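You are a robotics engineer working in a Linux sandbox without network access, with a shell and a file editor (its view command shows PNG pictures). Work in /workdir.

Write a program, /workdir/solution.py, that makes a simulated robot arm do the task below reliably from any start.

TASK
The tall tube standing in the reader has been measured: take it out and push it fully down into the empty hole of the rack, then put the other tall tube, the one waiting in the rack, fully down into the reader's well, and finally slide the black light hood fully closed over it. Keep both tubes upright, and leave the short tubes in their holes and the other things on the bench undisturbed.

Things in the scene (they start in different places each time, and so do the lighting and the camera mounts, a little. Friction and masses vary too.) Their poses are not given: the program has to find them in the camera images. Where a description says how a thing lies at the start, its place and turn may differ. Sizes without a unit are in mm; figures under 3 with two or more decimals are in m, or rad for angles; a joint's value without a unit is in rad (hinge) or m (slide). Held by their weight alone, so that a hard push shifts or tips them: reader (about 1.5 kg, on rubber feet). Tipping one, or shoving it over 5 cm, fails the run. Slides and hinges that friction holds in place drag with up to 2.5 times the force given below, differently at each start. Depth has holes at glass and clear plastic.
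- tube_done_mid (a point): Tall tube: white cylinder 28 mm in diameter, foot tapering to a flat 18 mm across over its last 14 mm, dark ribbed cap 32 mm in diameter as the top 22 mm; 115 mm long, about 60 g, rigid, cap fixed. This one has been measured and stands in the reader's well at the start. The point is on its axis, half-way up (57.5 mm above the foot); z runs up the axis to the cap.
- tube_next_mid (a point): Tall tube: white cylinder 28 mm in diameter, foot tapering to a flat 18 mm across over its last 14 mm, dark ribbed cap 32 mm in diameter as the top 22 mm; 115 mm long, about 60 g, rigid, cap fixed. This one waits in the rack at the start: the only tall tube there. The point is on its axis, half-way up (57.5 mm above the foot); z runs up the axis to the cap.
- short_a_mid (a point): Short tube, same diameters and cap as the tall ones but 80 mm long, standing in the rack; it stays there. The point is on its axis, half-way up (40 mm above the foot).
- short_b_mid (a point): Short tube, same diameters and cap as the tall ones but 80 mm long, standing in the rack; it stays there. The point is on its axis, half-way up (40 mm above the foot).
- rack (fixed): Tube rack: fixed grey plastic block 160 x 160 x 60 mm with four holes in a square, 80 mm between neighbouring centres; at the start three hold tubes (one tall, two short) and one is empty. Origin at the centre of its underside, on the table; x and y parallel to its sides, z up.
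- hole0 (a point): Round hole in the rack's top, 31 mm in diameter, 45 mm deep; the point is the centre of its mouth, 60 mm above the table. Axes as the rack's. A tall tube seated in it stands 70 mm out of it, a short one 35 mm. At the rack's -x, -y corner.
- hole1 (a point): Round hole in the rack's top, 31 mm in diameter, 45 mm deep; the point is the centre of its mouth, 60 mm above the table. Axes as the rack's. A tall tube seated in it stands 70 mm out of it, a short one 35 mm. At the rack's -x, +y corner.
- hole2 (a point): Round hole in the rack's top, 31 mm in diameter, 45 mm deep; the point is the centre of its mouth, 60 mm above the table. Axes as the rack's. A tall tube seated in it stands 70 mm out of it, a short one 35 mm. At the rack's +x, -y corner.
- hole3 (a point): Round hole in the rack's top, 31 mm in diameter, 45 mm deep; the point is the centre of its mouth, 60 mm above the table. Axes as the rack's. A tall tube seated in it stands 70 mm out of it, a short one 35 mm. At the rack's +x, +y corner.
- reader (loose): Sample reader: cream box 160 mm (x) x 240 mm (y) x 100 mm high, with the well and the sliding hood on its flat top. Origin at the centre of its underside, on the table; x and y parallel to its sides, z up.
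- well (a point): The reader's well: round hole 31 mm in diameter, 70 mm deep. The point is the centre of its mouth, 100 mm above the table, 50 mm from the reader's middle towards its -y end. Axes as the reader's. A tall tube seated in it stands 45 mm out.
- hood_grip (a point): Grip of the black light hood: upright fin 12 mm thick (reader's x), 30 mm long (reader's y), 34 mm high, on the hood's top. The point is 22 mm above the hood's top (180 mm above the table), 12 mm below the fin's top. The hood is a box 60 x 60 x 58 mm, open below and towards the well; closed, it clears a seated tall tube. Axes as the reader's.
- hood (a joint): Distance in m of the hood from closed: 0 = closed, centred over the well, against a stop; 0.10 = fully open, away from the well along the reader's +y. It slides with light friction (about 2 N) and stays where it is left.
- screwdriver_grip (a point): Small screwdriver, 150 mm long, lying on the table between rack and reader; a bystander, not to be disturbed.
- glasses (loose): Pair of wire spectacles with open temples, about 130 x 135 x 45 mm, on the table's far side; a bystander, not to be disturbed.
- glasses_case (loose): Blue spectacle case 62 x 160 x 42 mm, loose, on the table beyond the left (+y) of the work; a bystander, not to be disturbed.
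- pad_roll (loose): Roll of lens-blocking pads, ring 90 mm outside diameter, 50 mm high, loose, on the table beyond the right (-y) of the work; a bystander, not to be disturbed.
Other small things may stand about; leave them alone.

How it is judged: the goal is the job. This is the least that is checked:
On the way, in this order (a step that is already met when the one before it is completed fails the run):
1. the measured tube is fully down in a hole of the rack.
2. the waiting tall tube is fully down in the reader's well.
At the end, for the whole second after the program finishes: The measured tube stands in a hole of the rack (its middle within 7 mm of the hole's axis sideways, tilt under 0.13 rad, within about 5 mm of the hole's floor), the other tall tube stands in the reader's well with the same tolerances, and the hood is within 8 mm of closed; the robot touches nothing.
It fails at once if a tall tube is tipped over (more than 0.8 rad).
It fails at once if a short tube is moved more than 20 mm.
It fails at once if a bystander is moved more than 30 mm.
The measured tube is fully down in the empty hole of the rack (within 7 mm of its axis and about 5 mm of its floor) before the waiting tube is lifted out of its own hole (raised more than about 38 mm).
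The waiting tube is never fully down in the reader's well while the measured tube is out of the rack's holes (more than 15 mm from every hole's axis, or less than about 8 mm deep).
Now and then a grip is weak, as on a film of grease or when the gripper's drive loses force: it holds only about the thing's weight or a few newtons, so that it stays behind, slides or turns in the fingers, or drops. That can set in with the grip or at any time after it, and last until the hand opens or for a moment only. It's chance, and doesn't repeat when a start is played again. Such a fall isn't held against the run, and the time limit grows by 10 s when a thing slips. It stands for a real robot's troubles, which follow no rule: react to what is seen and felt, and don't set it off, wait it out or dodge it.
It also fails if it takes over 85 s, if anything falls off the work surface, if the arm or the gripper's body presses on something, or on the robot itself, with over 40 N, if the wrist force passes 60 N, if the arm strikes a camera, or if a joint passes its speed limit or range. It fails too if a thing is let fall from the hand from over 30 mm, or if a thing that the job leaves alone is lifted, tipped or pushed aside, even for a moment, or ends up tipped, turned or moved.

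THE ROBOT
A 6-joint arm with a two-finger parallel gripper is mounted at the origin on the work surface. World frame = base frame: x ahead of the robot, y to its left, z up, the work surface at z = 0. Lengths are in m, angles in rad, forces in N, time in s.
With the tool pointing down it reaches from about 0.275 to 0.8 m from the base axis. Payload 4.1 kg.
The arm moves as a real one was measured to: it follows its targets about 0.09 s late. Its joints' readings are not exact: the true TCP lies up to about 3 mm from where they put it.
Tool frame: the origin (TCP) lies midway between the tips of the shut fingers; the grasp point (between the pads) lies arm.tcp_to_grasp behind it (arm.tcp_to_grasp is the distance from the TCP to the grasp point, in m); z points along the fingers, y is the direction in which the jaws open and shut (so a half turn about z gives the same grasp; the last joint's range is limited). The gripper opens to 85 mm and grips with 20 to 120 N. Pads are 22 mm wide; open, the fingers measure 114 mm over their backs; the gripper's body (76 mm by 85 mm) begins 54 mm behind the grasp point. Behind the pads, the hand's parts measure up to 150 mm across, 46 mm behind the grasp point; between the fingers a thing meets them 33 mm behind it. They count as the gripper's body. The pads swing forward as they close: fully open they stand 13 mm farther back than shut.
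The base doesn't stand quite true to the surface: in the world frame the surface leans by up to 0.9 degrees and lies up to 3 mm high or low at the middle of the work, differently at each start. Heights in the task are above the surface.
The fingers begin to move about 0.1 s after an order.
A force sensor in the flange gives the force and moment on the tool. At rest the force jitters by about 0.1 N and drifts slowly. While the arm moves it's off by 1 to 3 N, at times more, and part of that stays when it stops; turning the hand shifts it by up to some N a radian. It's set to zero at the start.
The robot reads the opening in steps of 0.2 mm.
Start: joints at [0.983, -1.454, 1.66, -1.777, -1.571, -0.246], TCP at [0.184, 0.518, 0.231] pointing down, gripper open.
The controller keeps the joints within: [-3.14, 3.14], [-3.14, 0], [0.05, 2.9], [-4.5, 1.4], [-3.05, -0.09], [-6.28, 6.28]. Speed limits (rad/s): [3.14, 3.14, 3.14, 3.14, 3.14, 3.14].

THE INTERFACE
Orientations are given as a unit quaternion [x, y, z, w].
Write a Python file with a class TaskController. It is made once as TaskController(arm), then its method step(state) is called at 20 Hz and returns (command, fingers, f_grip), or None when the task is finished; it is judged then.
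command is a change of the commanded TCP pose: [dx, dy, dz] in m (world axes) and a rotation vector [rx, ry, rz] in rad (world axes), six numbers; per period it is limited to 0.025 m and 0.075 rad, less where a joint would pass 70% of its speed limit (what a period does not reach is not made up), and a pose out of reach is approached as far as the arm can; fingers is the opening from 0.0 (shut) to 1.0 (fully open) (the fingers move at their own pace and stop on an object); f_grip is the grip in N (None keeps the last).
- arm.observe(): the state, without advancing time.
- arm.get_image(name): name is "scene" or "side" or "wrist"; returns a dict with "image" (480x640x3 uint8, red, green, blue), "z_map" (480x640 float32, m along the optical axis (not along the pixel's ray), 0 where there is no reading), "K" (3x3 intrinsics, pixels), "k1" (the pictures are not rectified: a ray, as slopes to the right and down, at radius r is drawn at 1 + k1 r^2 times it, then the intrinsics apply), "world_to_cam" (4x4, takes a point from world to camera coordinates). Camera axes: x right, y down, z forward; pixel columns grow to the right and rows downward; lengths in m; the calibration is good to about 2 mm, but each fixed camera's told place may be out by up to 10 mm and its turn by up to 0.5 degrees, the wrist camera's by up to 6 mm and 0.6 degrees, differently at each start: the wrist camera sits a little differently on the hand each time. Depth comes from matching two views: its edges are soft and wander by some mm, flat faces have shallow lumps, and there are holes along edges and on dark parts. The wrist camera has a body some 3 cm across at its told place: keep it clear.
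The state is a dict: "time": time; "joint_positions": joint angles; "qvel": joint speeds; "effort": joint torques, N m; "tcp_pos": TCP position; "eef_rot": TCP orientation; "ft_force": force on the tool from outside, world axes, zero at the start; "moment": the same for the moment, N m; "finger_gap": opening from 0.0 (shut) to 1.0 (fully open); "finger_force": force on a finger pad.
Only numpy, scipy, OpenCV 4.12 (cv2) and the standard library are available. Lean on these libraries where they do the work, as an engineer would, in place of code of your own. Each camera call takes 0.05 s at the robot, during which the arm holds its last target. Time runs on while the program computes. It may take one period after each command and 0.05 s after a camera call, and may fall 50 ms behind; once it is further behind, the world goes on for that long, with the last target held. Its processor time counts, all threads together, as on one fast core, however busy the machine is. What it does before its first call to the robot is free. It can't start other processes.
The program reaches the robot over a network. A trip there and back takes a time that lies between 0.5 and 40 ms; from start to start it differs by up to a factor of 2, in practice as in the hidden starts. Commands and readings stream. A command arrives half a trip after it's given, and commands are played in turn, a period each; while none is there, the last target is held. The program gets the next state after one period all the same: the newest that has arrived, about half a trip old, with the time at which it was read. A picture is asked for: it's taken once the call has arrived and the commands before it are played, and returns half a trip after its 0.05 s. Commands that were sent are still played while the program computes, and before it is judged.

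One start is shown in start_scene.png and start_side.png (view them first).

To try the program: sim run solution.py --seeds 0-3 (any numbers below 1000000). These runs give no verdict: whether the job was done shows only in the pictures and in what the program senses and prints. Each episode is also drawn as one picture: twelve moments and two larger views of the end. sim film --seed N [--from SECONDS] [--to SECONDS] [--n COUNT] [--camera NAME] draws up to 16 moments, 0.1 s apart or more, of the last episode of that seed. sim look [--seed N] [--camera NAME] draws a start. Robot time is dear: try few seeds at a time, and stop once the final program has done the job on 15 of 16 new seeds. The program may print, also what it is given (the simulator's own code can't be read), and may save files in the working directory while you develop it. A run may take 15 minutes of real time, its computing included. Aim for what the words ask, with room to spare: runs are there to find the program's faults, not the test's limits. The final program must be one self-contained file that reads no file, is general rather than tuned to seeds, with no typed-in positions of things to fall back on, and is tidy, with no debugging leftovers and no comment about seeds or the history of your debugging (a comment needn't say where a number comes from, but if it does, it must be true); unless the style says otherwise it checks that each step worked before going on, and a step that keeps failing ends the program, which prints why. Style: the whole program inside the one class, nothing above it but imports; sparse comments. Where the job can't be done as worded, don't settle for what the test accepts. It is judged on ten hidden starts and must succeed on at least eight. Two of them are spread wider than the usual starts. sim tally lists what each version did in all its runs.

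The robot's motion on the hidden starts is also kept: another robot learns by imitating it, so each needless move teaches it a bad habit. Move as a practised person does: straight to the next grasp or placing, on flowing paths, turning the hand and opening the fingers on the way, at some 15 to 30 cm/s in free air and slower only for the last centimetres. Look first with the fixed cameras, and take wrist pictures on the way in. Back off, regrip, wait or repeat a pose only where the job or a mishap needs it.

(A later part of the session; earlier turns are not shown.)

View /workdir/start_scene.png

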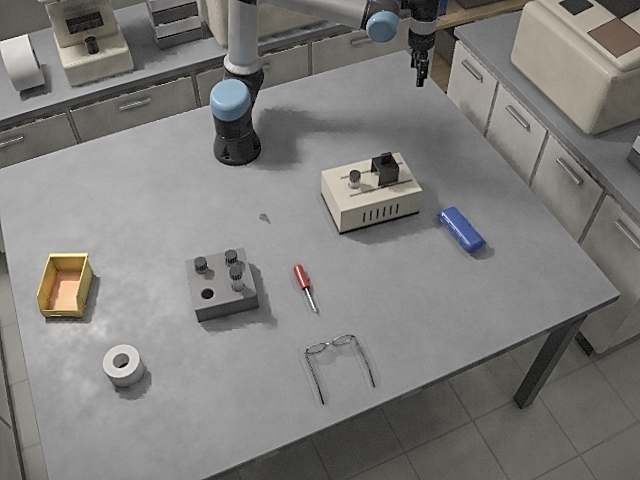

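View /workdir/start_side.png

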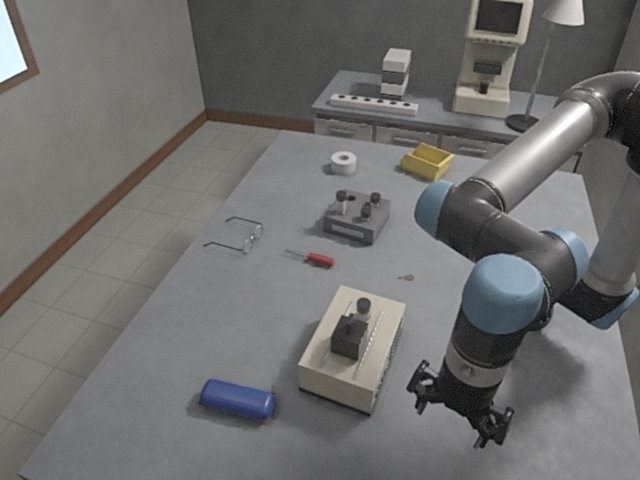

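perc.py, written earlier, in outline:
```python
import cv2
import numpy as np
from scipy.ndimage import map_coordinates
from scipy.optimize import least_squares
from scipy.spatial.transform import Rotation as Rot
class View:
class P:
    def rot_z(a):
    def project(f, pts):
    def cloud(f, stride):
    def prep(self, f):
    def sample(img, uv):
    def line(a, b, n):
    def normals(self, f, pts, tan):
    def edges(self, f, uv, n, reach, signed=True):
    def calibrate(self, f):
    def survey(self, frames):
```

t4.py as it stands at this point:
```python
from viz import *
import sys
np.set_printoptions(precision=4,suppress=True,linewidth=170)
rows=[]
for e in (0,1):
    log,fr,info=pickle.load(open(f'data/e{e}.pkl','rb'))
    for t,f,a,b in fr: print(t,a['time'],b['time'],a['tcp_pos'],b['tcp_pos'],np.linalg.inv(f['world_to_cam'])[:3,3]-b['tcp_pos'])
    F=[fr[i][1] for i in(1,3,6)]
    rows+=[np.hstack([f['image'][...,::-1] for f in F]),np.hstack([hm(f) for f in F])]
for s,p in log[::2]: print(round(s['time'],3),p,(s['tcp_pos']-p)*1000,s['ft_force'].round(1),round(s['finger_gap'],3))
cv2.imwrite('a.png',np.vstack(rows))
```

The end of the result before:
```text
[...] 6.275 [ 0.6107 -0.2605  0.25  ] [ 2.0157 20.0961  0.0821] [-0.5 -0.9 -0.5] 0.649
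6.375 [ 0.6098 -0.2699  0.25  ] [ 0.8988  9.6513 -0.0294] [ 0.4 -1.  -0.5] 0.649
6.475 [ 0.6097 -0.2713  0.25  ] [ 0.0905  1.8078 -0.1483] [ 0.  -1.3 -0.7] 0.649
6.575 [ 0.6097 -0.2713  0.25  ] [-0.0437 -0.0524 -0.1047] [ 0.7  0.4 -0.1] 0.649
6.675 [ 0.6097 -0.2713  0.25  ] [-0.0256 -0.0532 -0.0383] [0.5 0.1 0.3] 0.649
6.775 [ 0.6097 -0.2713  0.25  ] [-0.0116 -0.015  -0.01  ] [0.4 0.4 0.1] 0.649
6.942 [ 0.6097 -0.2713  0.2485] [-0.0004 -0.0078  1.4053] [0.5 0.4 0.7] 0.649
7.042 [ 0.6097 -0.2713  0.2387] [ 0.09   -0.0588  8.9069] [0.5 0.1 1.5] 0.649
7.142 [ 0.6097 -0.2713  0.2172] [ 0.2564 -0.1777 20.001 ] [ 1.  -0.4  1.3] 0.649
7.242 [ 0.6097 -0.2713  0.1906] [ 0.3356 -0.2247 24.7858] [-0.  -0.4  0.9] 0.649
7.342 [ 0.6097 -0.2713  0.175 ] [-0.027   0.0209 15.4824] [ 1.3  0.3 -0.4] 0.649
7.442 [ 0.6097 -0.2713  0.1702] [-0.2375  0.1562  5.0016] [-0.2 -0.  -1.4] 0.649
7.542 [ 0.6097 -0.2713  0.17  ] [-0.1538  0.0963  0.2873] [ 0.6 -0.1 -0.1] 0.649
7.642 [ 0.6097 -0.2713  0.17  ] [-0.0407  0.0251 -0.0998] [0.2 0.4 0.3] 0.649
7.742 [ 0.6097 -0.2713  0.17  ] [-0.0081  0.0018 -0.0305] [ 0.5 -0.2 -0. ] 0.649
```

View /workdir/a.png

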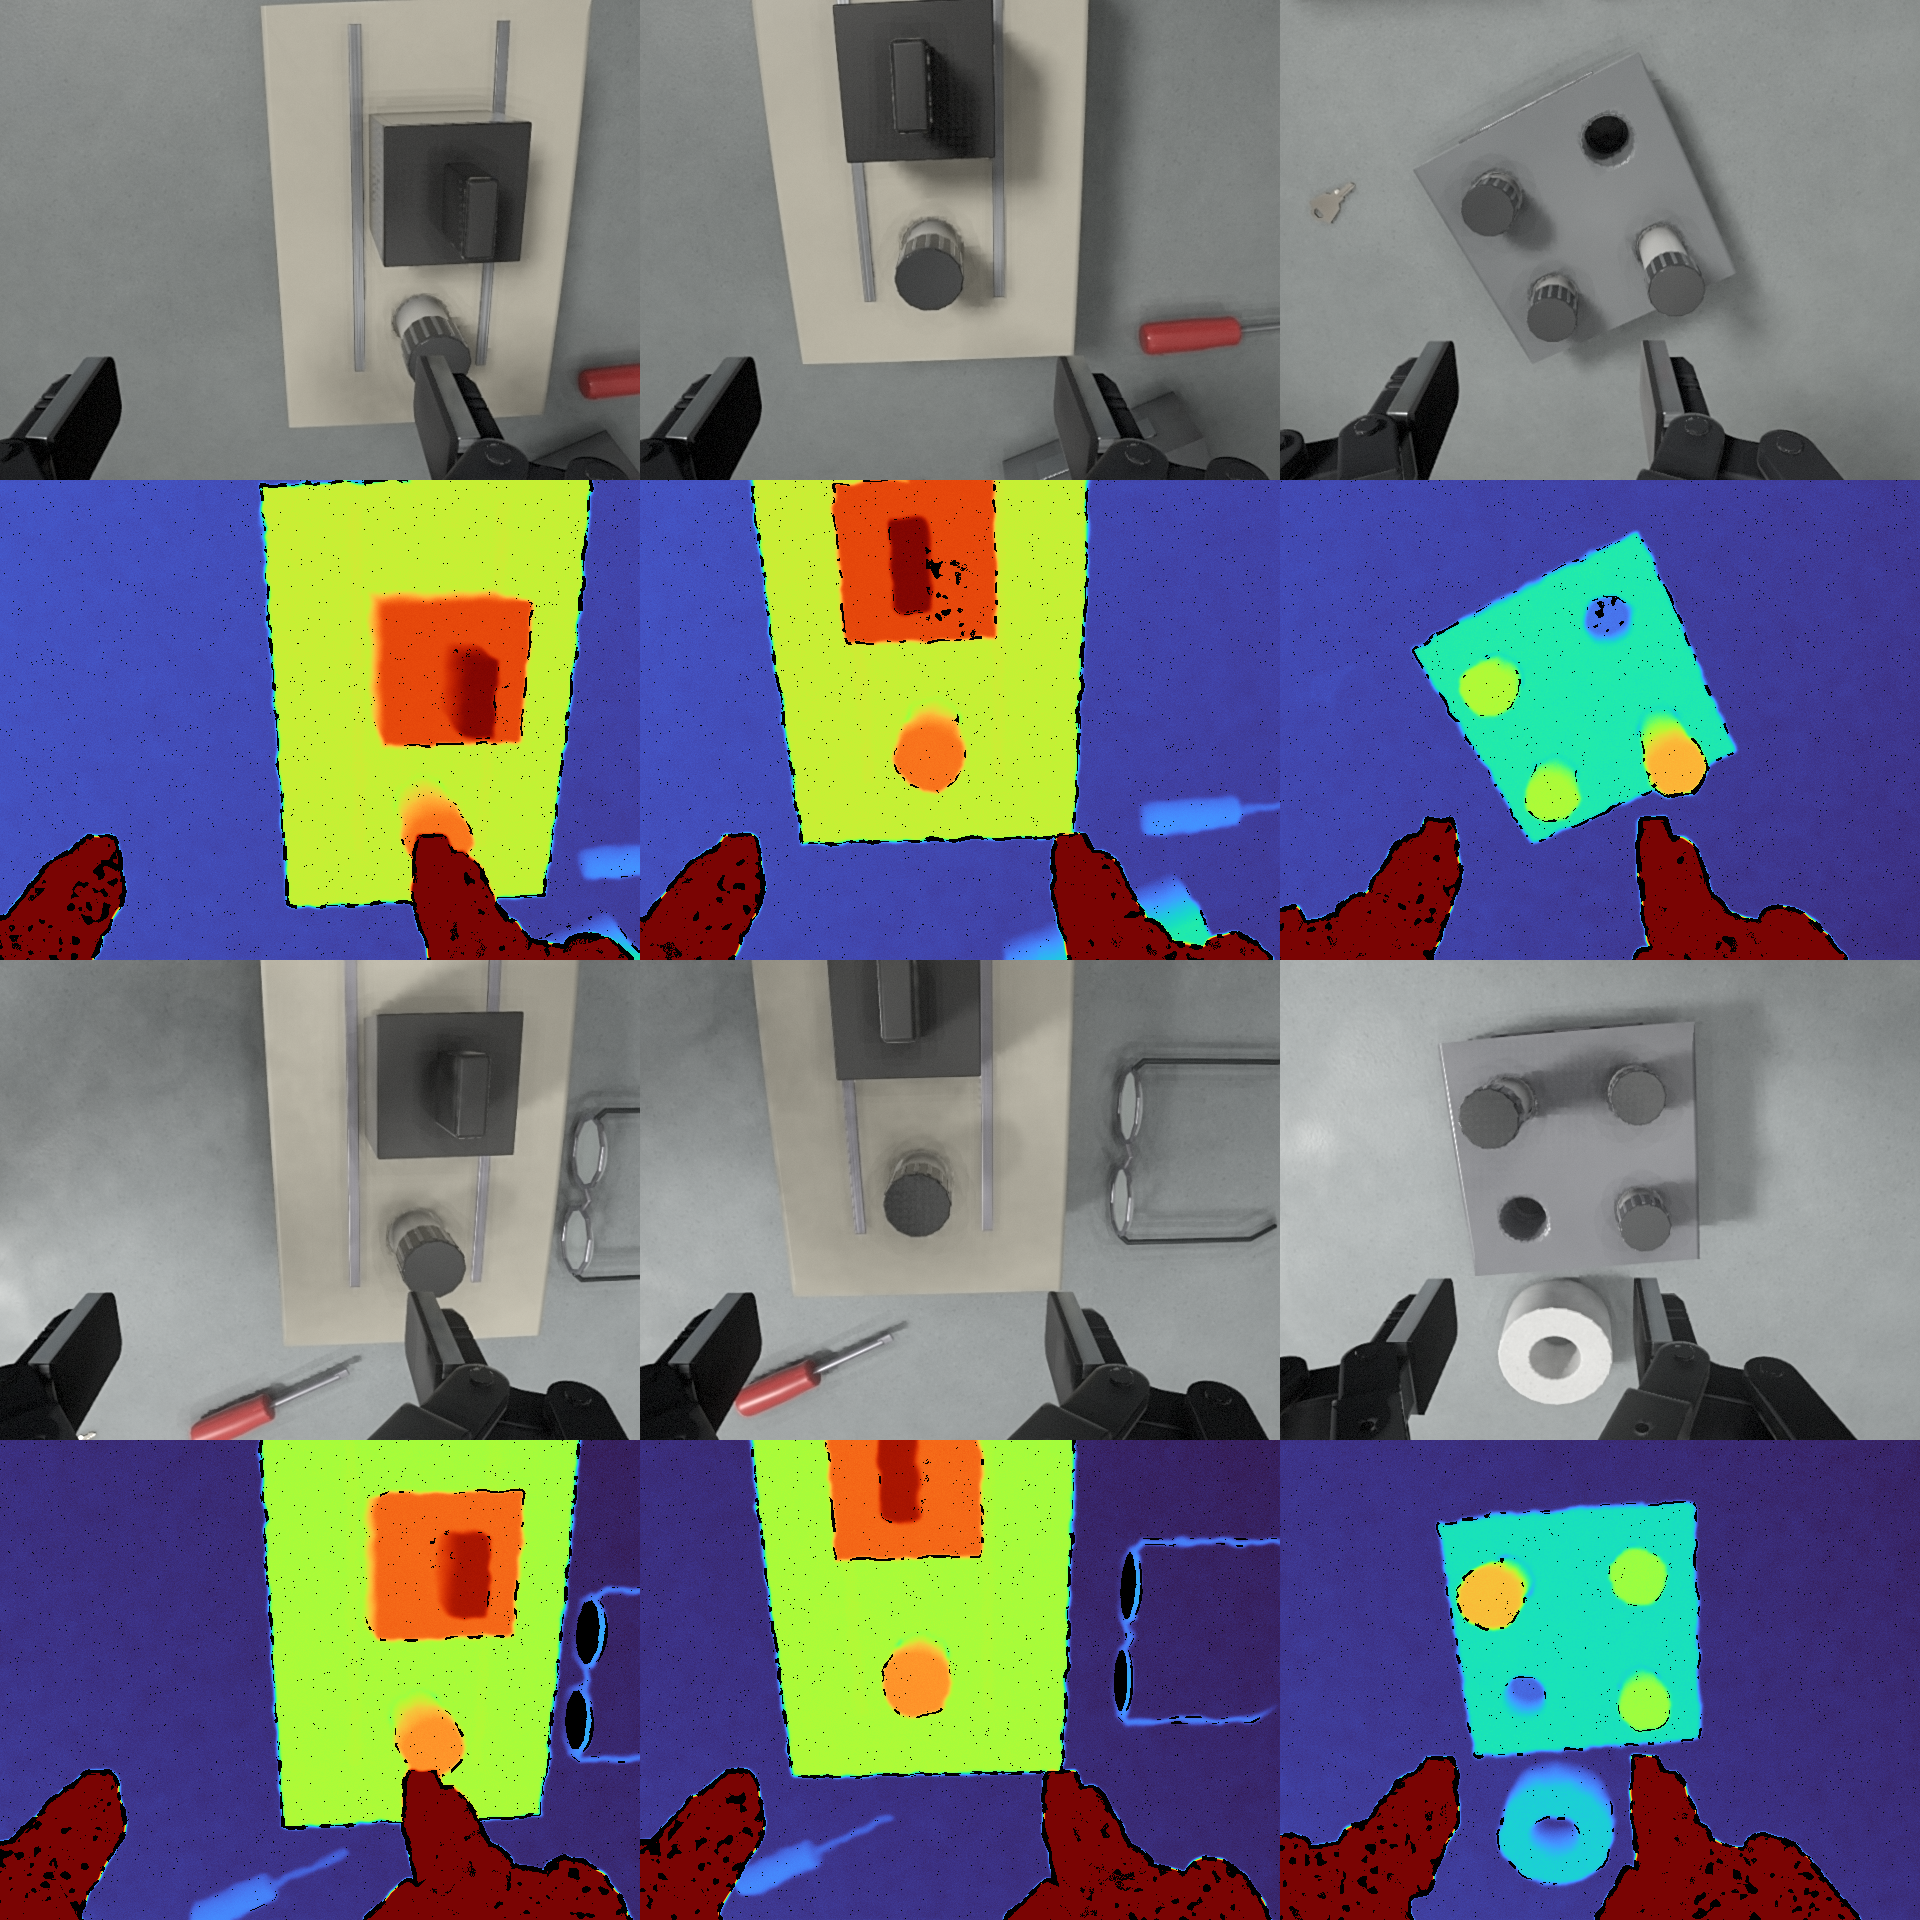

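```bash
cd /workdir; cat > t5.py <<'E'
from perc import *
import pickle,time
np.set_printoptions(precision=2,suppress=True,linewidth=170)
p=P()
def grid(f,stride=2):
    v, u = np.mgrid[0:480:stride, 0:640:stride]
    d = (np.dstack([u, v]) - f["K"][:2, 2]) / np.diag(f["K"])[:2];q=d
    for _ in range(4): q = d / (1 + f["k1"] * (q * q).sum(-1, keepdims=True))
    z=f['z_map'][::stride,::stride].astype(float);z[z<=0]=np.nan
    return (np.dstack([q,np.ones_like(z)])*z[...,None])@f['rot'].T+f['pos']
def fit(f,c,yaw,size):
    G=grid(f);half=np.array(size[:2])/2
    loc=(G[...,:2]-c)@p.rot_z(yaw)[:2,:2]
    near=(abs(loc)<half+.035).all(-1)
    q=G[near&(abs(G[...,2]-size[2])<.02)][::5]
    A=np.c_[q[:,:2]-c,np.ones(len(q))];k=np.array([0,0,np.median(q[:,2])])
    for tol in(.005,.002):
        m=abs(q[:,2]-A@k)<tol;k=np.linalg.lstsq(A[m],q[m,2],rcond=None)[0]
    h=G[...,2]-(G[...,:2]-c)@k[:2]-k[2]
    top=near&(abs(h)<.004);low=cv2.dilate((h<-.008).astype(np.uint8),np.ones((7,7)))>0
    cs=cv2.findContours((near&(h>-.004)).astype(np.uint8),cv2.RETR_EXTERNAL,cv2.CHAIN_APPROX_NONE)[0]
    u,v=np.vstack(cs)[:,0].T;m=top[v,u]&low[v,u];E=G[v[m],u[m],:2]
    def res(x): return (abs((E-x[:2])@p.rot_z(x[2])[:2,:2])-half).max(1)-x[3]
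    x=np.r_[c,yaw,0]
    for s in(.005,.001): x=least_squares(res,x,loss='cauchy',f_scale=s).x
    out=np.r_[x[:2]*1e3,np.degrees(x[2]),x[3]*1e3,k[2]*1e3,np.degrees(k[:2])]
    loc=(E-x[:2])@p.rot_z(x[2])[:2,:2];r=res(x)+x[3]
    sides=[np.median(r[(s*loc[:,a]>half[a]-.003)&(abs(r)<.003)])*1e3 for a in(0,1) for s in(-1,1)]
    # colour
    cor=np.array([[-1,-1],[1,-1],[1,1],[-1,1],[-1,-1]])*half
    pts,tan=[np.vstack(a) for a in zip(*[p.line([*cor[i],0],[*cor[i+1],0],40) for i in range(4)])]
    def W(x,pts):
        w=pts@p.rot_z(x[2]).T+[x[0],x[1],0];w[:,2]+=(w[:,:2]-c)@k[:2]+k[2]+x[3];return w
    y=np.r_[x[:3],0]
    uv,n=p.normals(f,W(y,pts),tan@p.rot_z(y[2]).T)
    e,w=p.edges(f,uv,n,3,False)
    ins=(uv>5).all(1)&(uv<[635,475]).all(1)
    hid=cv2.dilate((h>.01).astype(np.uint8),np.ones((7,7)))
    w=np.clip(w/10,0,1)*ins*(p.sample(hid,uv/2)==0)
    r=least_squares(lambda y:np.r_[((p.project(f,W(y,pts))-e)*n).sum(1)*w,y[3]*100],y,loss='cauchy',f_scale=.5,x_scale=1e-3);y=r.x
    caps=[]
    for H in((.045,) if size[2]==.1 else (.07,.035)):
        N,lab,st,_=cv2.connectedComponentsWithStats((near&(abs(h-H)<.003)).astype(np.uint8))
        for j in range(1,N):
            if st[j,4]>250:
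                Q=G[lab==j];cc=Q[:,:2].mean(0);caps.append(np.r_[(cc-y[:2])@p.rot_z(y[2])[:2,:2],np.median(h[lab==j])]*1e3)
    return out,np.array(sides),np.r_[y[:2]*1e3,np.degrees(y[2]),y[3]*1e3],np.array(caps).ravel()
import warnings;warnings.simplefilter('ignore')
for e in (0,1):
    log,fr,(rc,ry,kc,ky)=pickle.load(open(f'data/e{e}.pkl','rb'))
    for t,f,a,b in fr[1:]:
        f=p.prep(f);print(t.ljust(9),*(fit(f,rc,ry,(.16,.24,.1)) if t[1]=='d' else fit(f,kc,ky,(.16,.16,.06))))
    if e==0: a1=fr[7][1]['image']
cv2.imwrite('a.png',cv2.resize(np.hstack([a1,fr[7][1]['image']])[...,::-1],None,fx=1.5,fy=1.5))
E
OMP_NUM_THREADS=1 python3 t5.py
```

View /workdir/a.png

```text
rd_move   [439.04 270.27 -16.    -2.   106.5   -0.43   0.49] [-2.03 -1.74 -1.94 -1.93] [438.78 269.62 -15.94  -0.62] [  1.48 -41.95  44.57]
rd_move2  [438.77 270.08 -16.03  -1.59 106.71  -0.49   0.45] [-1.58 -1.58 -1.32   nan] [438.51 269.41 -15.98  -0.19] [  0.21 -48.38  44.72]
rd_rest   [438.24 269.09 -15.89  -1.8  106.84  -0.45   0.47] [-1.77 -1.75 -1.01   nan] [438.46 269.24 -15.99  -0.14] [  0.82 -48.58  44.78]
rd_low    [438.82 269.22 -15.92  -1.37 106.81  -0.51   0.46] [-1.38 -1.39 -1.08   nan] [438.82 269.28 -16.    -0.14] [  0.63 -48.24  44.76]
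rk_move   [492.93 -86.61   8.76  -2.06  63.39  -0.48   0.34] [-1.8  -2.08 -0.34 -1.96] [493.03 -88.78   8.52  -0.89] [ 41.14 -37.33  69.6  -38.86  41.34  35.03 -38.47 -37.54  34.82]
rk_rest   [492.73 -88.34   8.41  -2.01  63.58  -0.53   0.46] [-1.84 -1.94 -1.44 -1.82] [492.37 -89.26   8.48  -0.82] [ 41.74 -37.82  69.74 -38.27  40.68  35.   -38.33 -37.62  34.64]
rk_low    [492.92 -88.48   8.5   -1.34  63.49  -0.54   0.45] [-1.33 -1.36 -0.85 -1.28] [493.01 -89.06   8.48  -0.64] [ 44.91 -37.4   69.79 -38.21  40.75  34.84 -38.13 -38.1   34.74]
rd_move   [659.43 187.11 -13.61  -2.03  97.22  -0.64  -0.28] [-1.94 -1.88 -1.56   nan] [659.55 186.53 -13.48  -1.49] [ -0.74 -46.    44.77]
rd_move2  [659.15 186.71 -13.75  -2.07  97.19  -0.64  -0.32] [-1.94 -1.91 -1.8    nan] [658.89 185.95 -13.47  -1.79] [  0.8  -46.88  44.58]
rd_rest   [659.29 186.68 -13.6   -1.96  97.29  -0.59  -0.29] [-1.83 -1.87 -1.8    nan] [658.88 185.83 -13.54  -1.6 ] [  0.44 -47.19  44.69]
rd_low    [659.44 187.11 -13.62  -1.42  97.13  -0.62  -0.33] [-1.38 -1.39 -1.38   nan] [658.86 186.07 -13.55  -1.32] [  1.23 -47.63  44.72]
rk_move   [ 616.64 -269.42   79.6    -1.98   59.02   -0.63   -0.43] [-1.27 -1.82 -1.79 -1.96] [ 616.26 -271.23   79.66   -1.41] [ 42.64  38.68  69.77  42.06 -39.98  34.79]
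rk_rest   [ 615.19 -270.87   79.44   -2.03   58.8    -0.65   -0.29] [-0.97 -1.85 -1.98 -1.96] [ 615.36 -271.21   79.59   -1.01] [ 41.48  38.5   69.56  40.95 -39.74  34.74 -37.36 -39.81  34.7 ]
rk_low    [ 615.1  -270.35   79.41   -1.69   58.58   -0.64   -0.34] [-0.92 -1.58 -1.87 -1.91] [ 615.29 -270.81   79.63   -0.62] [ 41.51  38.14  69.6   41.06 -39.67  34.8  -31.97 -43.85  34.82]
```

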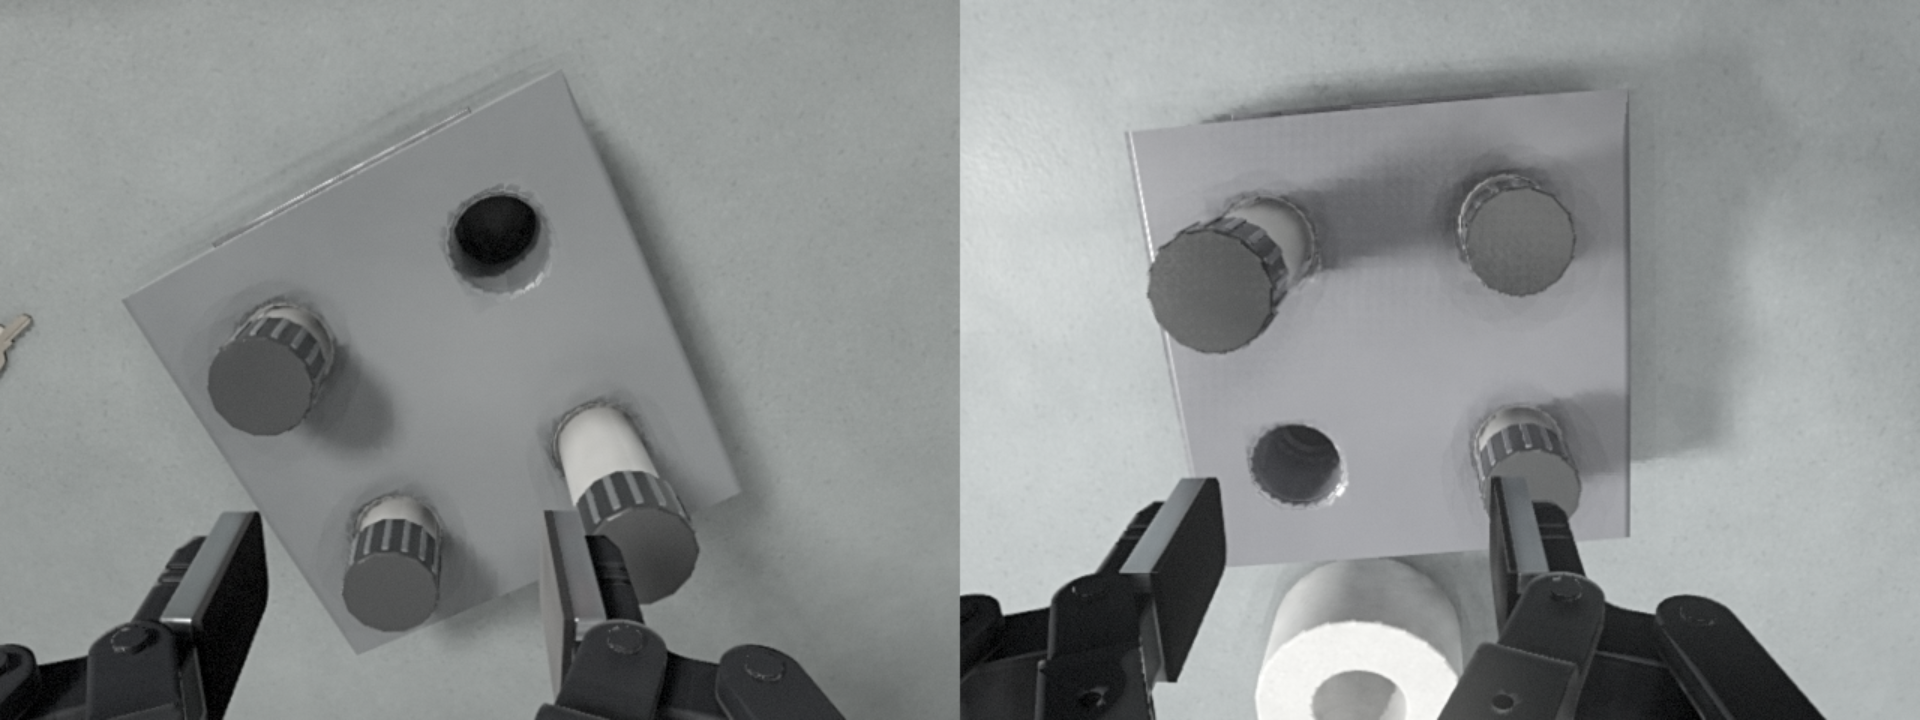

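```bash
cd /workdir; cat > solution.py <<'E'
from types import SimpleNamespace

import cv2
import numpy as np
from scipy.optimize import least_squares
from scipy.spatial.transform import Rotation


class TaskController:
    """Swaps the tall tubes between reader and rack, then closes the hood.

    The job is one generator that yields once per period. It sets self.aim
    (position and rotation vector); step() moves the commanded pose towards it.
    """

    DT = 0.05
    SPEED, LIFT_SPEED, ACCEL = 0.28, 0.20, 1.0
    CLEARANCE = 0.02
    STROKE = 0.085
    GRIP = 30.0
    TRIES = 4

    READER, RACK = (0.16, 0.24, 0.10), (0.16, 0.16, 0.06)
    TUBE, SHORT_TUBE, CAP, CAP_RADIUS, RADIUS = 0.115, 0.080, 0.022, 0.016, 0.014
    HOOD_TOP, FIN_TOP = 0.058, 0.092

    class Failure(Exception):
        pass

    def __init__(self, arm):
        self.arm = arm
        self.state = arm.observe()
        self.rot0 = Rotation.from_quat(self.state["eef_rot"])
        self.pose = np.r_[self.state["tcp_pos"], 0.0, 0.0, 0.0]
        self.aim = self.pose.copy()
        self.vel = np.zeros(6)
        self.speed, self.z_speed = self.SPEED, self.LIFT_SPEED
        self.opening = self.STROKE
        self.rays = {}
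        self.mount = np.eye(3), np.zeros(3)
        self.held = None
        self.job = self.run()

    def step(self, state):
        self.state = state
        try:
            next(self.job)
        except StopIteration:
            return None
        except self.Failure as why:
            print(f"Stopped: {why}")
            return None
        for part, top, acc in ((slice(0, 2), self.speed, self.ACCEL),
                               (slice(2, 3), self.z_speed, self.ACCEL),
                               (slice(3, 6), 0.9, 3.0)):
            gap = self.aim[part] - self.pose[part]
            dist, dv = np.linalg.norm(gap) + 1e-12, acc * self.DT
            brake = np.sqrt(1.8 * acc * dist + dv * dv / 4) - dv / 2
            change = gap / dist * min(top, max(brake, dv / 2), dist / self.DT) - self.vel[part]
            self.vel[part] += change * min(1.0, dv / (np.linalg.norm(change) + 1e-12))
        old, self.pose = self.pose, self.pose + self.vel * self.DT
        turn = Rotation.from_rotvec(self.pose[3:]) * Rotation.from_rotvec(-old[3:])
        return np.r_[self.pose[:3] - old[:3], turn.as_rotvec()], self.opening / self.STROKE, self.GRIP

    # The job

    def run(self):
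        self.calibrate_wrist()
        self.survey()
        yield from self.move_tube(self.well, self.free_hole, "measured tube")
        yield from self.move_tube(self.next_hole, self.well, "waiting tube")
        yield from self.close_hood()
        print("Done: tubes swapped and hood closed.")

    def move_tube(self, source, target, name):
        for _ in range(self.TRIES):
            if not (yield from self.pick(source)):
                print(f"No hold on the {name}.")
            elif (yield from self.carry(target)) and (yield from self.insert(target)):
                yield from self.release(target)
                if self.is_seated(target):
                    return
                source = target
                continue
            raise self.Failure("lost")
        raise self.Failure(f"could not move the {name}")

    def pick(self, hole):
        def grasp():
            rise = hole.top - self.CAP / 2 - self.arm.tcp_to_grasp
            return self.mouth(hole) + rise * hole.box.rot[:, 2]

        self.opening = 0.054
        yield from self.travel(grasp, self.level_hand, lambda: self.look_at(hole.box))
        yield from self.descend(grasp(), hole.box.rot[:, 2])
        if not (yield from self.close_on(2 * self.CAP_RADIUS)):
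            return False
        foot = self.TUBE - self.CAP / 2 - self.arm.tcp_to_grasp
        self.held = SimpleNamespace(foot=np.array([0.0, 0.0, foot]), axis=np.array([0.0, 0.0, 1.0]))
        start, up = self.pose[:3].copy(), hole.box.rot[:, 2]
        out = self.TUBE - hole.top
        hole.top = None
        while self.holding() and self.pose[2] < start[2] + out:
            self.follow(start + (out + 0.04) * up, up)
            yield
        return self.holding() and self.check_held(self.picture("wrist"))

    def carry(self, hole):
        def look():
            view = self.look_at(hole.box)
            self.check_held(view)

        yield from self.travel(lambda: self.over(hole, 0.0), self.upright_hand, look)
        return self.holding()

    def insert(self, hole):
        up = hole.box.rot[:, 2]
        zero = self.state["ft_force"].copy()
        give = np.zeros(3)
        mouth = self.over(hole, 0.0)
        while True:
            depth = mouth[2] - self.pose[2]
            force = self.state["ft_force"] - zero
            if depth < -0.004:
                zero += 0.3 * force
            elif force @ up > 5.0 or depth > hole.depth + 0.005:
                break
            else:
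                give += self.give_way(force - (force @ up) * up)
            self.z_speed = min(self.ease(-depth, 0.05) if depth < 0.012 else 0.12,
                               self.ease(hole.depth - 0.003 - depth, 0.015))
            self.follow(mouth + give - (hole.depth + 0.01) * up, up)
            yield
        self.halt()
        print("insert", depth - hole.depth, force, give)
        return True

    def release(self, hole):
        up = hole.box.rot[:, 2]
        self.opening, self.held, hole.top = 0.054, None, self.TUBE - hole.depth
        while self.gap() < 0.036:
            yield
        start = self.pose[:3].copy()
        while self.pose[2] < start[2] + 0.03:
            self.follow(start + 0.06 * up, up)
            yield

    def is_seated(self, hole):
        view = self.picture("wrist")
        return True

    def close_hood(self):
        def grasp(slide=None):
            y = self.well.xy[1] + (self.hood if slide is None else slide)
            return self.reader.pos + self.reader.rot @ [0.0, y, self.HOOD_TOP + 0.009]

        for _ in range(self.TRIES):
            self.opening = 0.04 if self.hood < 0.03 else 0.054
            yield from self.travel(grasp, self.level_hand, self.look_at_hood)
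            self.opening = 0.034
            up = self.reader.rot[:, 2]
            yield from self.descend(grasp(), up)
            if (yield from self.close_on(0.012)):
                yield from self.slide(grasp(0.0))
            self.opening = 0.034
            while self.gap() < 0.017:
                yield
            self.aim[:3] = self.pose[:3] + 0.06 * up
            while self.aim[2] - self.pose[2] > 1e-4:
                yield
            self.look_at_hood()
            print("hood", self.hood)
            if self.hood < 0.004:
                return
        raise self.Failure("the hood will not close")

    def slide(self, closed):
        along = -self.reader.rot[:, 1]
        zero, give, drag = self.state["ft_force"].copy(), np.zeros(3), 0.0
        while self.gap() > 0.007:
            left = (closed - self.pose[:3]) @ along
            force = self.state["ft_force"] - zero
            push = -force @ along
            if left > 0.006:
                drag += 0.3 * (push - drag)
            if push > 14.0 or (left <= 0.006 and push > drag + 3.5) or left < -0.003:
                break
            give += self.give_way(force + push * along)
            self.speed = min(0.15, self.ease(left - 0.004, 0.015))
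            self.aim[:3] = closed + give + 0.005 * along
            self.aim[2] -= (left + 0.005) * along[2]
            yield
        print("slide", left, push, drag, give)
        self.halt()

    # Motion

    def travel(self, goal, hand, look):
        """Brings the hand over goal() above all that is in the way; calls look() on the way in."""
        under_way = looked = False
        while True:
            end = goal()
            along, floor = self.floor(self.pose[:2], end[:2])
            self.aim[2] = floor.max() + self.CLEARANCE
            under_way = under_way or np.all(floor + 0.004 - self.pose[2] < 0.5 * along)
            if under_way:
                self.aim[:2] = end[:2]
                self.aim[3:] = (Rotation.from_matrix(hand()) * self.rot0.inv()).as_rotvec()
                turned = np.linalg.norm(self.aim[3:] - self.pose[3:]) < 0.05
                if not looked and along[-1] < 0.03:
                    look()
                    looked = True
                    continue
                if looked and turned and along[-1] < 0.008:
                    return
            yield

    def floor(self, start, end):
        """Distances along the way, and the lowest TCP height that is free at each."""
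        along = np.linspace(0.0, np.linalg.norm(end - start), 80)
        way = np.c_[np.linspace(start, end, 80), np.zeros(80)]
        hood_y = self.well.xy[1] + self.hood
        blocks = [(box, (0, 0), np.array(box.size[:2]) / 2, 0.0) for box in (self.reader, self.rack)]
        blocks += [(self.reader, (0, hood_y), (0.03, 0.03), self.HOOD_TOP),
                   (self.reader, (0, hood_y), (0.006, 0.015), self.FIN_TOP)]
        blocks += [(h.box, h.xy, self.CAP_RADIUS, h.top) for h in self.holes + [self.well] if h.top]
        hang, width = (self.held.foot[2], 0.032) if self.held else (0.0, 0.055)
        floor = np.full(80, self.rack.pos[2])
        for box, centre, half, top in blocks:
            outside = np.abs(((way - box.pos) @ box.rot)[:, :2] - centre) - half
            near = np.linalg.norm(np.maximum(outside, 0.0), axis=1) < width
            floor[near] = np.maximum(floor[near], box.pos[2] + top)
        return along, floor + hang

    def follow(self, point, up):
        """Aims at the point along the line through it in the direction up."""
        self.aim[:2] = (point + up * (self.pose[2] - point[2]) / up[2])[:2]
        self.aim[2] = point[2]

    def descend(self, point, up):
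        while self.pose[2] > point[2] + 0.003:
            self.z_speed = min(self.LIFT_SPEED, self.ease(self.pose[2] - point[2] - 0.02, 0.12))
            self.follow(point, up)
            yield
        self.aim[:3] = point
        self.z_speed = self.LIFT_SPEED

    def halt(self):
        self.aim[:], self.vel[:] = self.pose, 0.0
        self.speed, self.z_speed = self.SPEED, self.LIFT_SPEED

    def ease(self, distance, speed):
        """The speed from which the hand gently slows to the given one within the distance."""
        return np.sqrt(speed ** 2 + 0.8 * self.ACCEL * max(distance - 0.002, 0.0))

    @staticmethod
    def give_way(force):
        size = np.linalg.norm(force) + 1e-9
        return force / size * np.clip((size - 3.5) * 4e-5, 0.0, 4e-4)

    def close_on(self, width):
        self.opening = 0.0
        for _ in range(30):
            before = self.gap()
            yield
            if self.state["finger_force"] > 0.5 * self.GRIP or (before - self.gap() < 3e-4 and self.gap() < width + 0.004):
                break
        return abs(self.gap() - width) < 0.006

    def gap(self):
        return self.state["finger_gap"] * self.STROKE

    def holding(self):
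        return self.held is not None and self.gap() > 0.024

    def level_hand(self):
        """Pointing down, jaws across the hood's travel."""
        return self.reader.rot @ np.array([[0.0, self.side, 0.0], [self.side, 0.0, 0.0], [0.0, 0.0, -1.0]])

    def upright_hand(self):
        """The hand's orientation that holds the tube upright."""
        return self.level_hand() @ Rotation.align_vectors([0, 0, 1], self.held.axis)[0].as_matrix()

    @staticmethod
    def mouth(hole):
        return hole.box.pos + hole.box.rot[:, :2] @ hole.xy

    def over(self, hole, height):
        return self.mouth(hole) + height * hole.box.rot[:, 2] - self.upright_hand() @ self.held.foot

    # Cameras

    def picture(self, name):
        """A view with its camera pose and a world point (NaN if none) for every second pixel."""
        raw = self.arm.get_image(name)
        to_world = np.linalg.inv(raw["world_to_cam"])
        view = SimpleNamespace(rot=to_world[:3, :3], pos=to_world[:3, 3], k1=raw["k1"],
                               focal=np.diag(raw["K"])[:2], centre=raw["K"][:2, 2])
        if name not in self.rays:
            drawn = (np.dstack(np.meshgrid(np.arange(0, 640, 2), np.arange(0, 480, 2))) - view.centre) / view.focal
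            ray = drawn
            for _ in range(5):
                ray = drawn / (1 + view.k1 * (ray * ray).sum(-1, keepdims=True))
            self.rays[name] = np.dstack([ray, np.ones(ray.shape[:2])])
            if name == "wrist":
                tool = self.rot0.as_matrix()
                self.told_mount = self.mount = tool.T @ view.rot, tool.T @ (view.pos - self.pose[:3])
        if name == "wrist":
            view.tool_rot = view.rot @ self.told_mount[0].T
            view.tool_pos = view.pos - view.tool_rot @ self.told_mount[1]
            view.rot, view.pos = view.tool_rot @ self.mount[0], view.tool_pos + view.tool_rot @ self.mount[1]
        depth = raw["z_map"][::2, ::2, None]
        view.points = (self.rays[name] * np.where(depth > 0, depth, np.nan)) @ view.rot.T + view.pos
        grey = cv2.cvtColor(raw["image"], cv2.COLOR_RGB2GRAY).astype(np.float32)
        view.grey = cv2.GaussianBlur(grey, (0, 0), 0.8)
        return view

    @staticmethod
    def project(view, points):
        cam = (points - view.pos) @ view.rot
        ray = cam[..., :2] / cam[..., 2:]
        return ray * (1 + view.k1 * (ray * ray).sum(-1, keepdims=True)) * view.focal + view.centre

    @staticmethod
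    def sample(image, pixels):
        return cv2.remap(image, pixels.astype(np.float32), None, cv2.INTER_LINEAR, borderMode=cv2.BORDER_REPLICATE)

    @staticmethod
    def outline(segments, count):
        """Points along straight segments, and the same points a little further along."""
        points = np.vstack([np.linspace(a, b, count) for a, b in segments])
        return points, points + 0.01 * np.repeat([np.subtract(b, a) for a, b in segments], count, axis=0)

    def normals(self, view, points, ahead):
        t = self.project(view, ahead) - self.project(view, points)
        return np.c_[t[:, 1], -t[:, 0]] / np.linalg.norm(t, axis=1, keepdims=True)

    def edges(self, view, pixels, normals, reach, signed):
        """The strongest brightness step within reach of each pixel, and a weight for it."""
        offsets = np.arange(-reach - 1, reach + 1.01, 0.5)
        profile = self.sample(view.grey, pixels[:, None] + offsets[:, None] * normals[:, None])
        step = profile[:, 4:] - profile[:, :-4]
        step = step if signed else np.abs(step)
        best = np.clip(step.argmax(1), 1, step.shape[1] - 2)
        a, b, c = (step[np.arange(len(best)), best + k] for k in (-1, 0, 1))
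        offset = offsets[best + 2] + 0.25 * np.clip((c - a) / np.maximum(2 * b - a - c, 1e-3), -2, 2)
        inside = np.all((pixels > 5) & (pixels < (635, 475)), axis=1)
        return pixels + offset[:, None] * normals, np.clip(b / 10, 0.0, 1.0) * inside

    @staticmethod
    def fit_plane(points, tolerances):
        """Coefficients of z = a x + b y + c for the level that most points share."""
        terms = np.c_[points[:, :2], np.ones(len(points))]
        plane = np.array([0.0, 0.0, np.median(points[:, 2])])
        for tolerance in tolerances:
            near = np.abs(points[:, 2] - terms @ plane) < tolerance
            plane = np.linalg.lstsq(terms[near], points[near, 2], rcond=None)[0]
        return plane

    @staticmethod
    def yaw(angle):
        c, s = np.cos(angle), np.sin(angle)
        return np.array([[c, -s, 0.0], [s, c, 0.0], [0.0, 0.0, 1.0]])

    def calibrate_wrist(self):
        """Finds how the wrist camera really sits on the hand from the outline of the open pads."""
        view = self.picture("wrist")
        rot, pos = view.rot, view.pos = self.told_mount
        segments = []
        for s in (-1, 1):
            x, y, z = 0.0098, s * self.STROKE / 2, -0.013
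            for ends in (((x, y + s * 0.005, z), (x, y + s * 0.0015, z)),
                         ((0.007, y, z), (-0.006, y, z)),
                         ((-x, y, z - 0.004), (-x, y, z - 0.02))):
                segments.append(ends[::-s])
        points, ahead = self.outline(segments, 10)
        normals = self.normals(view, points, ahead)
        steps = np.linspace(-0.008, 0.008, 25)
        shifts = np.stack(np.meshgrid(steps, steps, steps[::2]), -1).reshape(-1, 1, 3)
        pixels = self.project(view, points - shifts)
        contrast = self.sample(view.grey, pixels + 2 * normals) - self.sample(view.grey, pixels - 2 * normals)
        x = np.r_[shifts[np.clip(contrast, -15, 15).mean(1).argmax(), 0], 0.0, 0.0, 0.0]
        spread = np.repeat([0.003, 0.005], 3)

        def drawn(x):
            view.rot, view.pos = Rotation.from_rotvec(x[3:]).as_matrix() @ rot, pos + x[:3]
            return self.project(view, points)

        for reach in (4, 2):
            found, weight = self.edges(view, drawn(x), normals, reach, True)
            x = least_squares(lambda x: np.r_[((drawn(x) - found) * normals).sum(1) * weight, 0.5 * x / spread],
                              x, loss="soft_l1", f_scale=0.5, x_scale=spread).x
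        miss = np.abs(((drawn(x) - found) * normals).sum(1))
        print("mount", x * 1000, np.mean((miss < 1.0) & (weight > 0.3)))
        if np.mean((miss < 1.0) & (weight > 0.3)) < 0.5:
            raise self.Failure("the wrist camera cannot make out the fingers")
        self.mount = view.rot, view.pos

    def table_points(self, name):
        """A fixed camera's points over the work area, with z as the height above the table."""
        p = self.picture(name).points.reshape(-1, 3)
        p = p[(p[:, 0] > 0.12) & (np.hypot(p[:, 0], p[:, 1]) < 0.95) & (np.abs(p[:, 2] - 0.085) < 0.135)]
        plane = self.fit_plane(p[::5], (0.03, 0.015, 0.008))
        p[:, 2] -= p[:, :2] @ plane[:2] + plane[2]
        return p

    def find_box(self, points, size):
        """Matches the box's top face against a plan of the points at its height."""
        cell = 0.006
        xy = points[np.abs(points[:, 2] - size[2]) < 0.012, :2]
        best = SimpleNamespace(score=0.0)
        if len(xy) < 50:
            return best
        corner = xy.min(0) - 5 * cell
        index = ((xy - corner) / cell).astype(int)
        plan = np.zeros(index.max(0) + 6, np.float32)
        plan[index[:, 0], index[:, 1]] = 1.0
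        plan = cv2.morphologyEx(plan, cv2.MORPH_CLOSE, np.ones((3, 3)))
        grid = np.dstack(np.mgrid[-28:29, -28:29]) * cell
        for angle in np.radians(np.arange(0, 90 if size[0] == size[1] else 180, 4)):
            outside = (np.abs(grid @ self.yaw(angle)[:2, :2]) - np.array(size[:2]) / 2).max(-1)
            kernel = np.clip(-outside / cell, -1, 1) * (outside < 0.02) / (outside < 0).sum()
            score = cv2.filter2D(plan, -1, kernel, borderType=cv2.BORDER_CONSTANT)
            if score.max() > best.score:
                centre = corner + (np.array(np.unravel_index(score.argmax(), score.shape)) + 0.5) * cell
                best = SimpleNamespace(score=score.max(), size=size, pos=np.r_[centre, size[2]], rot=self.yaw(angle))
        return best

    def survey(self):
        """Finds reader, hood, rack and tubes roughly. A box's pos is the centre of its top."""
        for camera in ("scene", "side", "scene"):
            points = self.table_points(camera)
            self.reader, self.rack = self.find_box(points, self.READER), self.find_box(points, self.RACK)
            if min(self.reader.score, self.rack.score) < 0.35:
                continue
            p = (points - self.reader.pos) @ self.reader.rot
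            hood = p[(np.abs(p[:, 0]) < 0.045) & (np.abs(p[:, 1]) < 0.12) & (p[:, 2] > self.HOOD_TOP - 0.008), 1]
            p = (points - self.rack.pos) @ self.rack.rot
            places = 0.04 * np.array([(-1, -1), (-1, 1), (1, -1), (1, 1)])
            tops = [np.sort(np.r_[np.zeros(4), p[np.linalg.norm(p[:, :2] - xy, axis=1) < 0.026, 2]])[-4] for xy in places]
            order = np.argsort(tops)
            print("survey", self.reader.score, self.rack.score, np.sort(tops), len(hood), np.median(hood))
            if len(hood) > 15 and min(np.diff(np.sort(tops))[[0, 2]]) > 0.01:
                break
        else:
            raise self.Failure("the fixed cameras do not show the reader and a rack with one free hole and one tall tube")
        if np.median(hood) < 0:
            self.reader.rot = self.reader.rot @ self.yaw(np.pi)
        self.well = SimpleNamespace(box=self.reader, xy=np.array([0.0, -0.05]), depth=0.07, top=self.TUBE - 0.07)
        self.hood = abs(np.median(hood)) - self.well.xy[1]
        self.holes = [SimpleNamespace(box=self.rack, xy=places[i], depth=0.045, top=self.SHORT_TUBE - 0.045) for i in order]
        self.free_hole, self.next_hole = self.holes[0], self.holes[3]
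        self.free_hole.top, self.next_hole.top = None, self.TUBE - 0.045
        self.side = np.copysign(1.0, self.rot0.as_matrix()[:, 0] @ self.reader.rot[:, 1])

    def look_at(self, box):
        """Takes a wrist picture and refines the box's pose: by depth first, then by the colour edges."""
        view = self.picture("wrist")
        half = np.array(box.size[:2]) / 2
        p = (view.points - box.pos) @ box.rot
        near = (np.abs(p[..., 0]) < half[0] + 0.035) & (np.abs(p[..., 1]) < half[1] + 0.035)
        face = p[near & (np.abs(p[..., 2]) < 0.018)][::8]
        if len(face) < 200:
            raise self.Failure("the wrist camera does not find the reader or rack where it was seen")
        plane = self.fit_plane(face, (0.005, 0.002))
        height = p[..., 2] - p[..., :2] @ plane[:2] - plane[2]
        contours, _ = cv2.findContours(np.uint8(near & (height > -0.004)), cv2.RETR_EXTERNAL, cv2.CHAIN_APPROX_NONE)
        u, v = np.vstack(contours)[:, 0].T
        by_drop = cv2.dilate(np.uint8(height < -0.008), np.ones((7, 7)))
        rim = p[v, u, :2][(height[v, u] < 0.004) & (by_drop[v, u] > 0)]
        shrink = 0.0063 * (view.pos[2] - box.pos[2])  # soft depth edges make the face look smaller

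        def off_rim(x):
            return (np.abs((rim - x[:2]) @ self.yaw(x[2])[:2, :2]) - half).max(1) + shrink

        x = np.zeros(3)
        for scale in (0.005, 0.001):
            x = least_squares(lambda x: np.r_[off_rim(x), 0.05 * x], x, loss="cauchy", f_scale=scale, xtol=1e-3).x
        if np.sum(np.abs(off_rim(x)) < 0.002) < 100:
            raise self.Failure("the wrist camera does not find the outline of the reader or rack")
        tilt = Rotation.from_rotvec([plane[1], -plane[0], 0.0]).as_matrix()

        def placed(x):
            return box.pos + box.rot @ [x[0], x[1], x[:2] @ plane[:2] + plane[2]], box.rot @ tilt @ self.yaw(x[2])

        def world(x, points):
            pos, rot = placed(x)
            return pos + points @ rot.T

        corners = np.c_[half * [(-1, -1), (1, -1), (1, 1), (-1, 1)], np.full(4, -0.0007)]
        points, ahead = self.outline(list(zip(corners, np.roll(corners, 1, axis=0))), 40)
        pixels = self.project(view, world(x, points))
        normals = self.normals(view, world(x, points), world(x, ahead))
        found, weight = self.edges(view, pixels, normals, 3, False)
        weight *= self.sample(cv2.dilate(np.uint8(height > 0.01), np.ones((7, 7))), pixels[None] / 2)[0] == 0
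        rough, spread = x, np.array([0.0005, 0.0005, 0.005])

        def off_edges(x):
            miss = ((self.project(view, world(x, points)) - found) * normals).sum(1)
            return np.r_[miss * weight, (x - rough) / spread]

        x = least_squares(off_edges, x, loss="soft_l1", f_scale=0.5, x_scale=spread, ftol=1e-3).x
        print("box", box.size, (x * 1000).round(1), ((x - rough) * 1000).round(1), (plane * 1000).round(1), len(rim), np.sum(np.abs(off_rim(x)) < 0.002), weight.sum().round())
        box.pos, box.rot = placed(x)
        return view

    def look_at_hood(self):
        p = (self.look_at(self.reader).points - self.reader.pos) @ self.reader.rot
        fin = p[(np.abs(p[..., 0]) < 0.008) & (np.abs(p[..., 1]) < 0.1) & (np.abs(p[..., 2] - self.FIN_TOP) < 0.003), 1]
        if len(fin) < 50:
            raise self.Failure("the wrist camera does not find the hood's grip")
        print("fin", np.percentile(fin, [2, 98]))
        self.hood = np.percentile(fin, [2, 98]).mean() - self.well.xy[1]

    def check_held(self, view):
        return True
E
cat > wrap.py <<'E'

import pickle as _pk, os as _os, time as _t
_Base = TaskController
class _Arm:
    def __init__(s, arm, c): s.a=arm; s.c=c; s.tcp_to_grasp=arm.tcp_to_grasp
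    def observe(s): return s.a.observe()
    def get_image(s, n):
        f=s.a.get_image(n); s.c._fr.append((n, s.c.state['time'], f)); return f
class TaskController(_Base):
    def __init__(s, arm):
        np.set_printoptions(precision=4,suppress=True,linewidth=170)
        s._fr=[]; s._log=[]; super().__init__(_Arm(arm, s))
    def _save(s):
        i=0
        while _os.path.exists(f'data/r{i}.pkl'): i+=1
        print('log',i); _pk.dump((s._log,s._fr),open(f'data/r{i}.pkl','wb'))
    def step(s, st):
        t=_t.process_time()
        try: r=super().step(st)
        except Exception:
            s._save(); raise
        g=s.job; names=[]
        while g is not None and hasattr(g,'gi_code'): names.append(g.gi_code.co_name); g=g.gi_yieldfrom
        s._log.append((st,s.pose.copy(),'/'.join(names[1:]),_t.process_time()-t))
        if r is None: s._save()
        return r
E
cat > go.sh <<'E'
cat solution.py wrap.py $2 > dev.py; sim run dev.py --seeds $1
E
cat > lg.py <<'E'
import pickle,sys,numpy as np
np.set_printoptions(precision=1,suppress=True,linewidth=170,floatmode='fixed')
log,fr=pickle.load(open(f'data/r{sys.argv[1]}.pkl','rb'));a,b=(float(x) for x in sys.argv[2:4]) if len(sys.argv)>2 else (0,99)
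for s,p,n,t in log:
    if a<=s['time']<=b: print(f"{s['time']:.2f}",p[:3]*1e3,(s['tcp_pos']-p[:3])*1e3,s['ft_force'],f"{s['finger_gap']*85:.1f} {s['finger_force']:.0f}",n.split('/')[-1],f'{t*1e3:.0f}ms' if t>.01 else '')
E
bash go.sh 0; python3 lg.py 0
```

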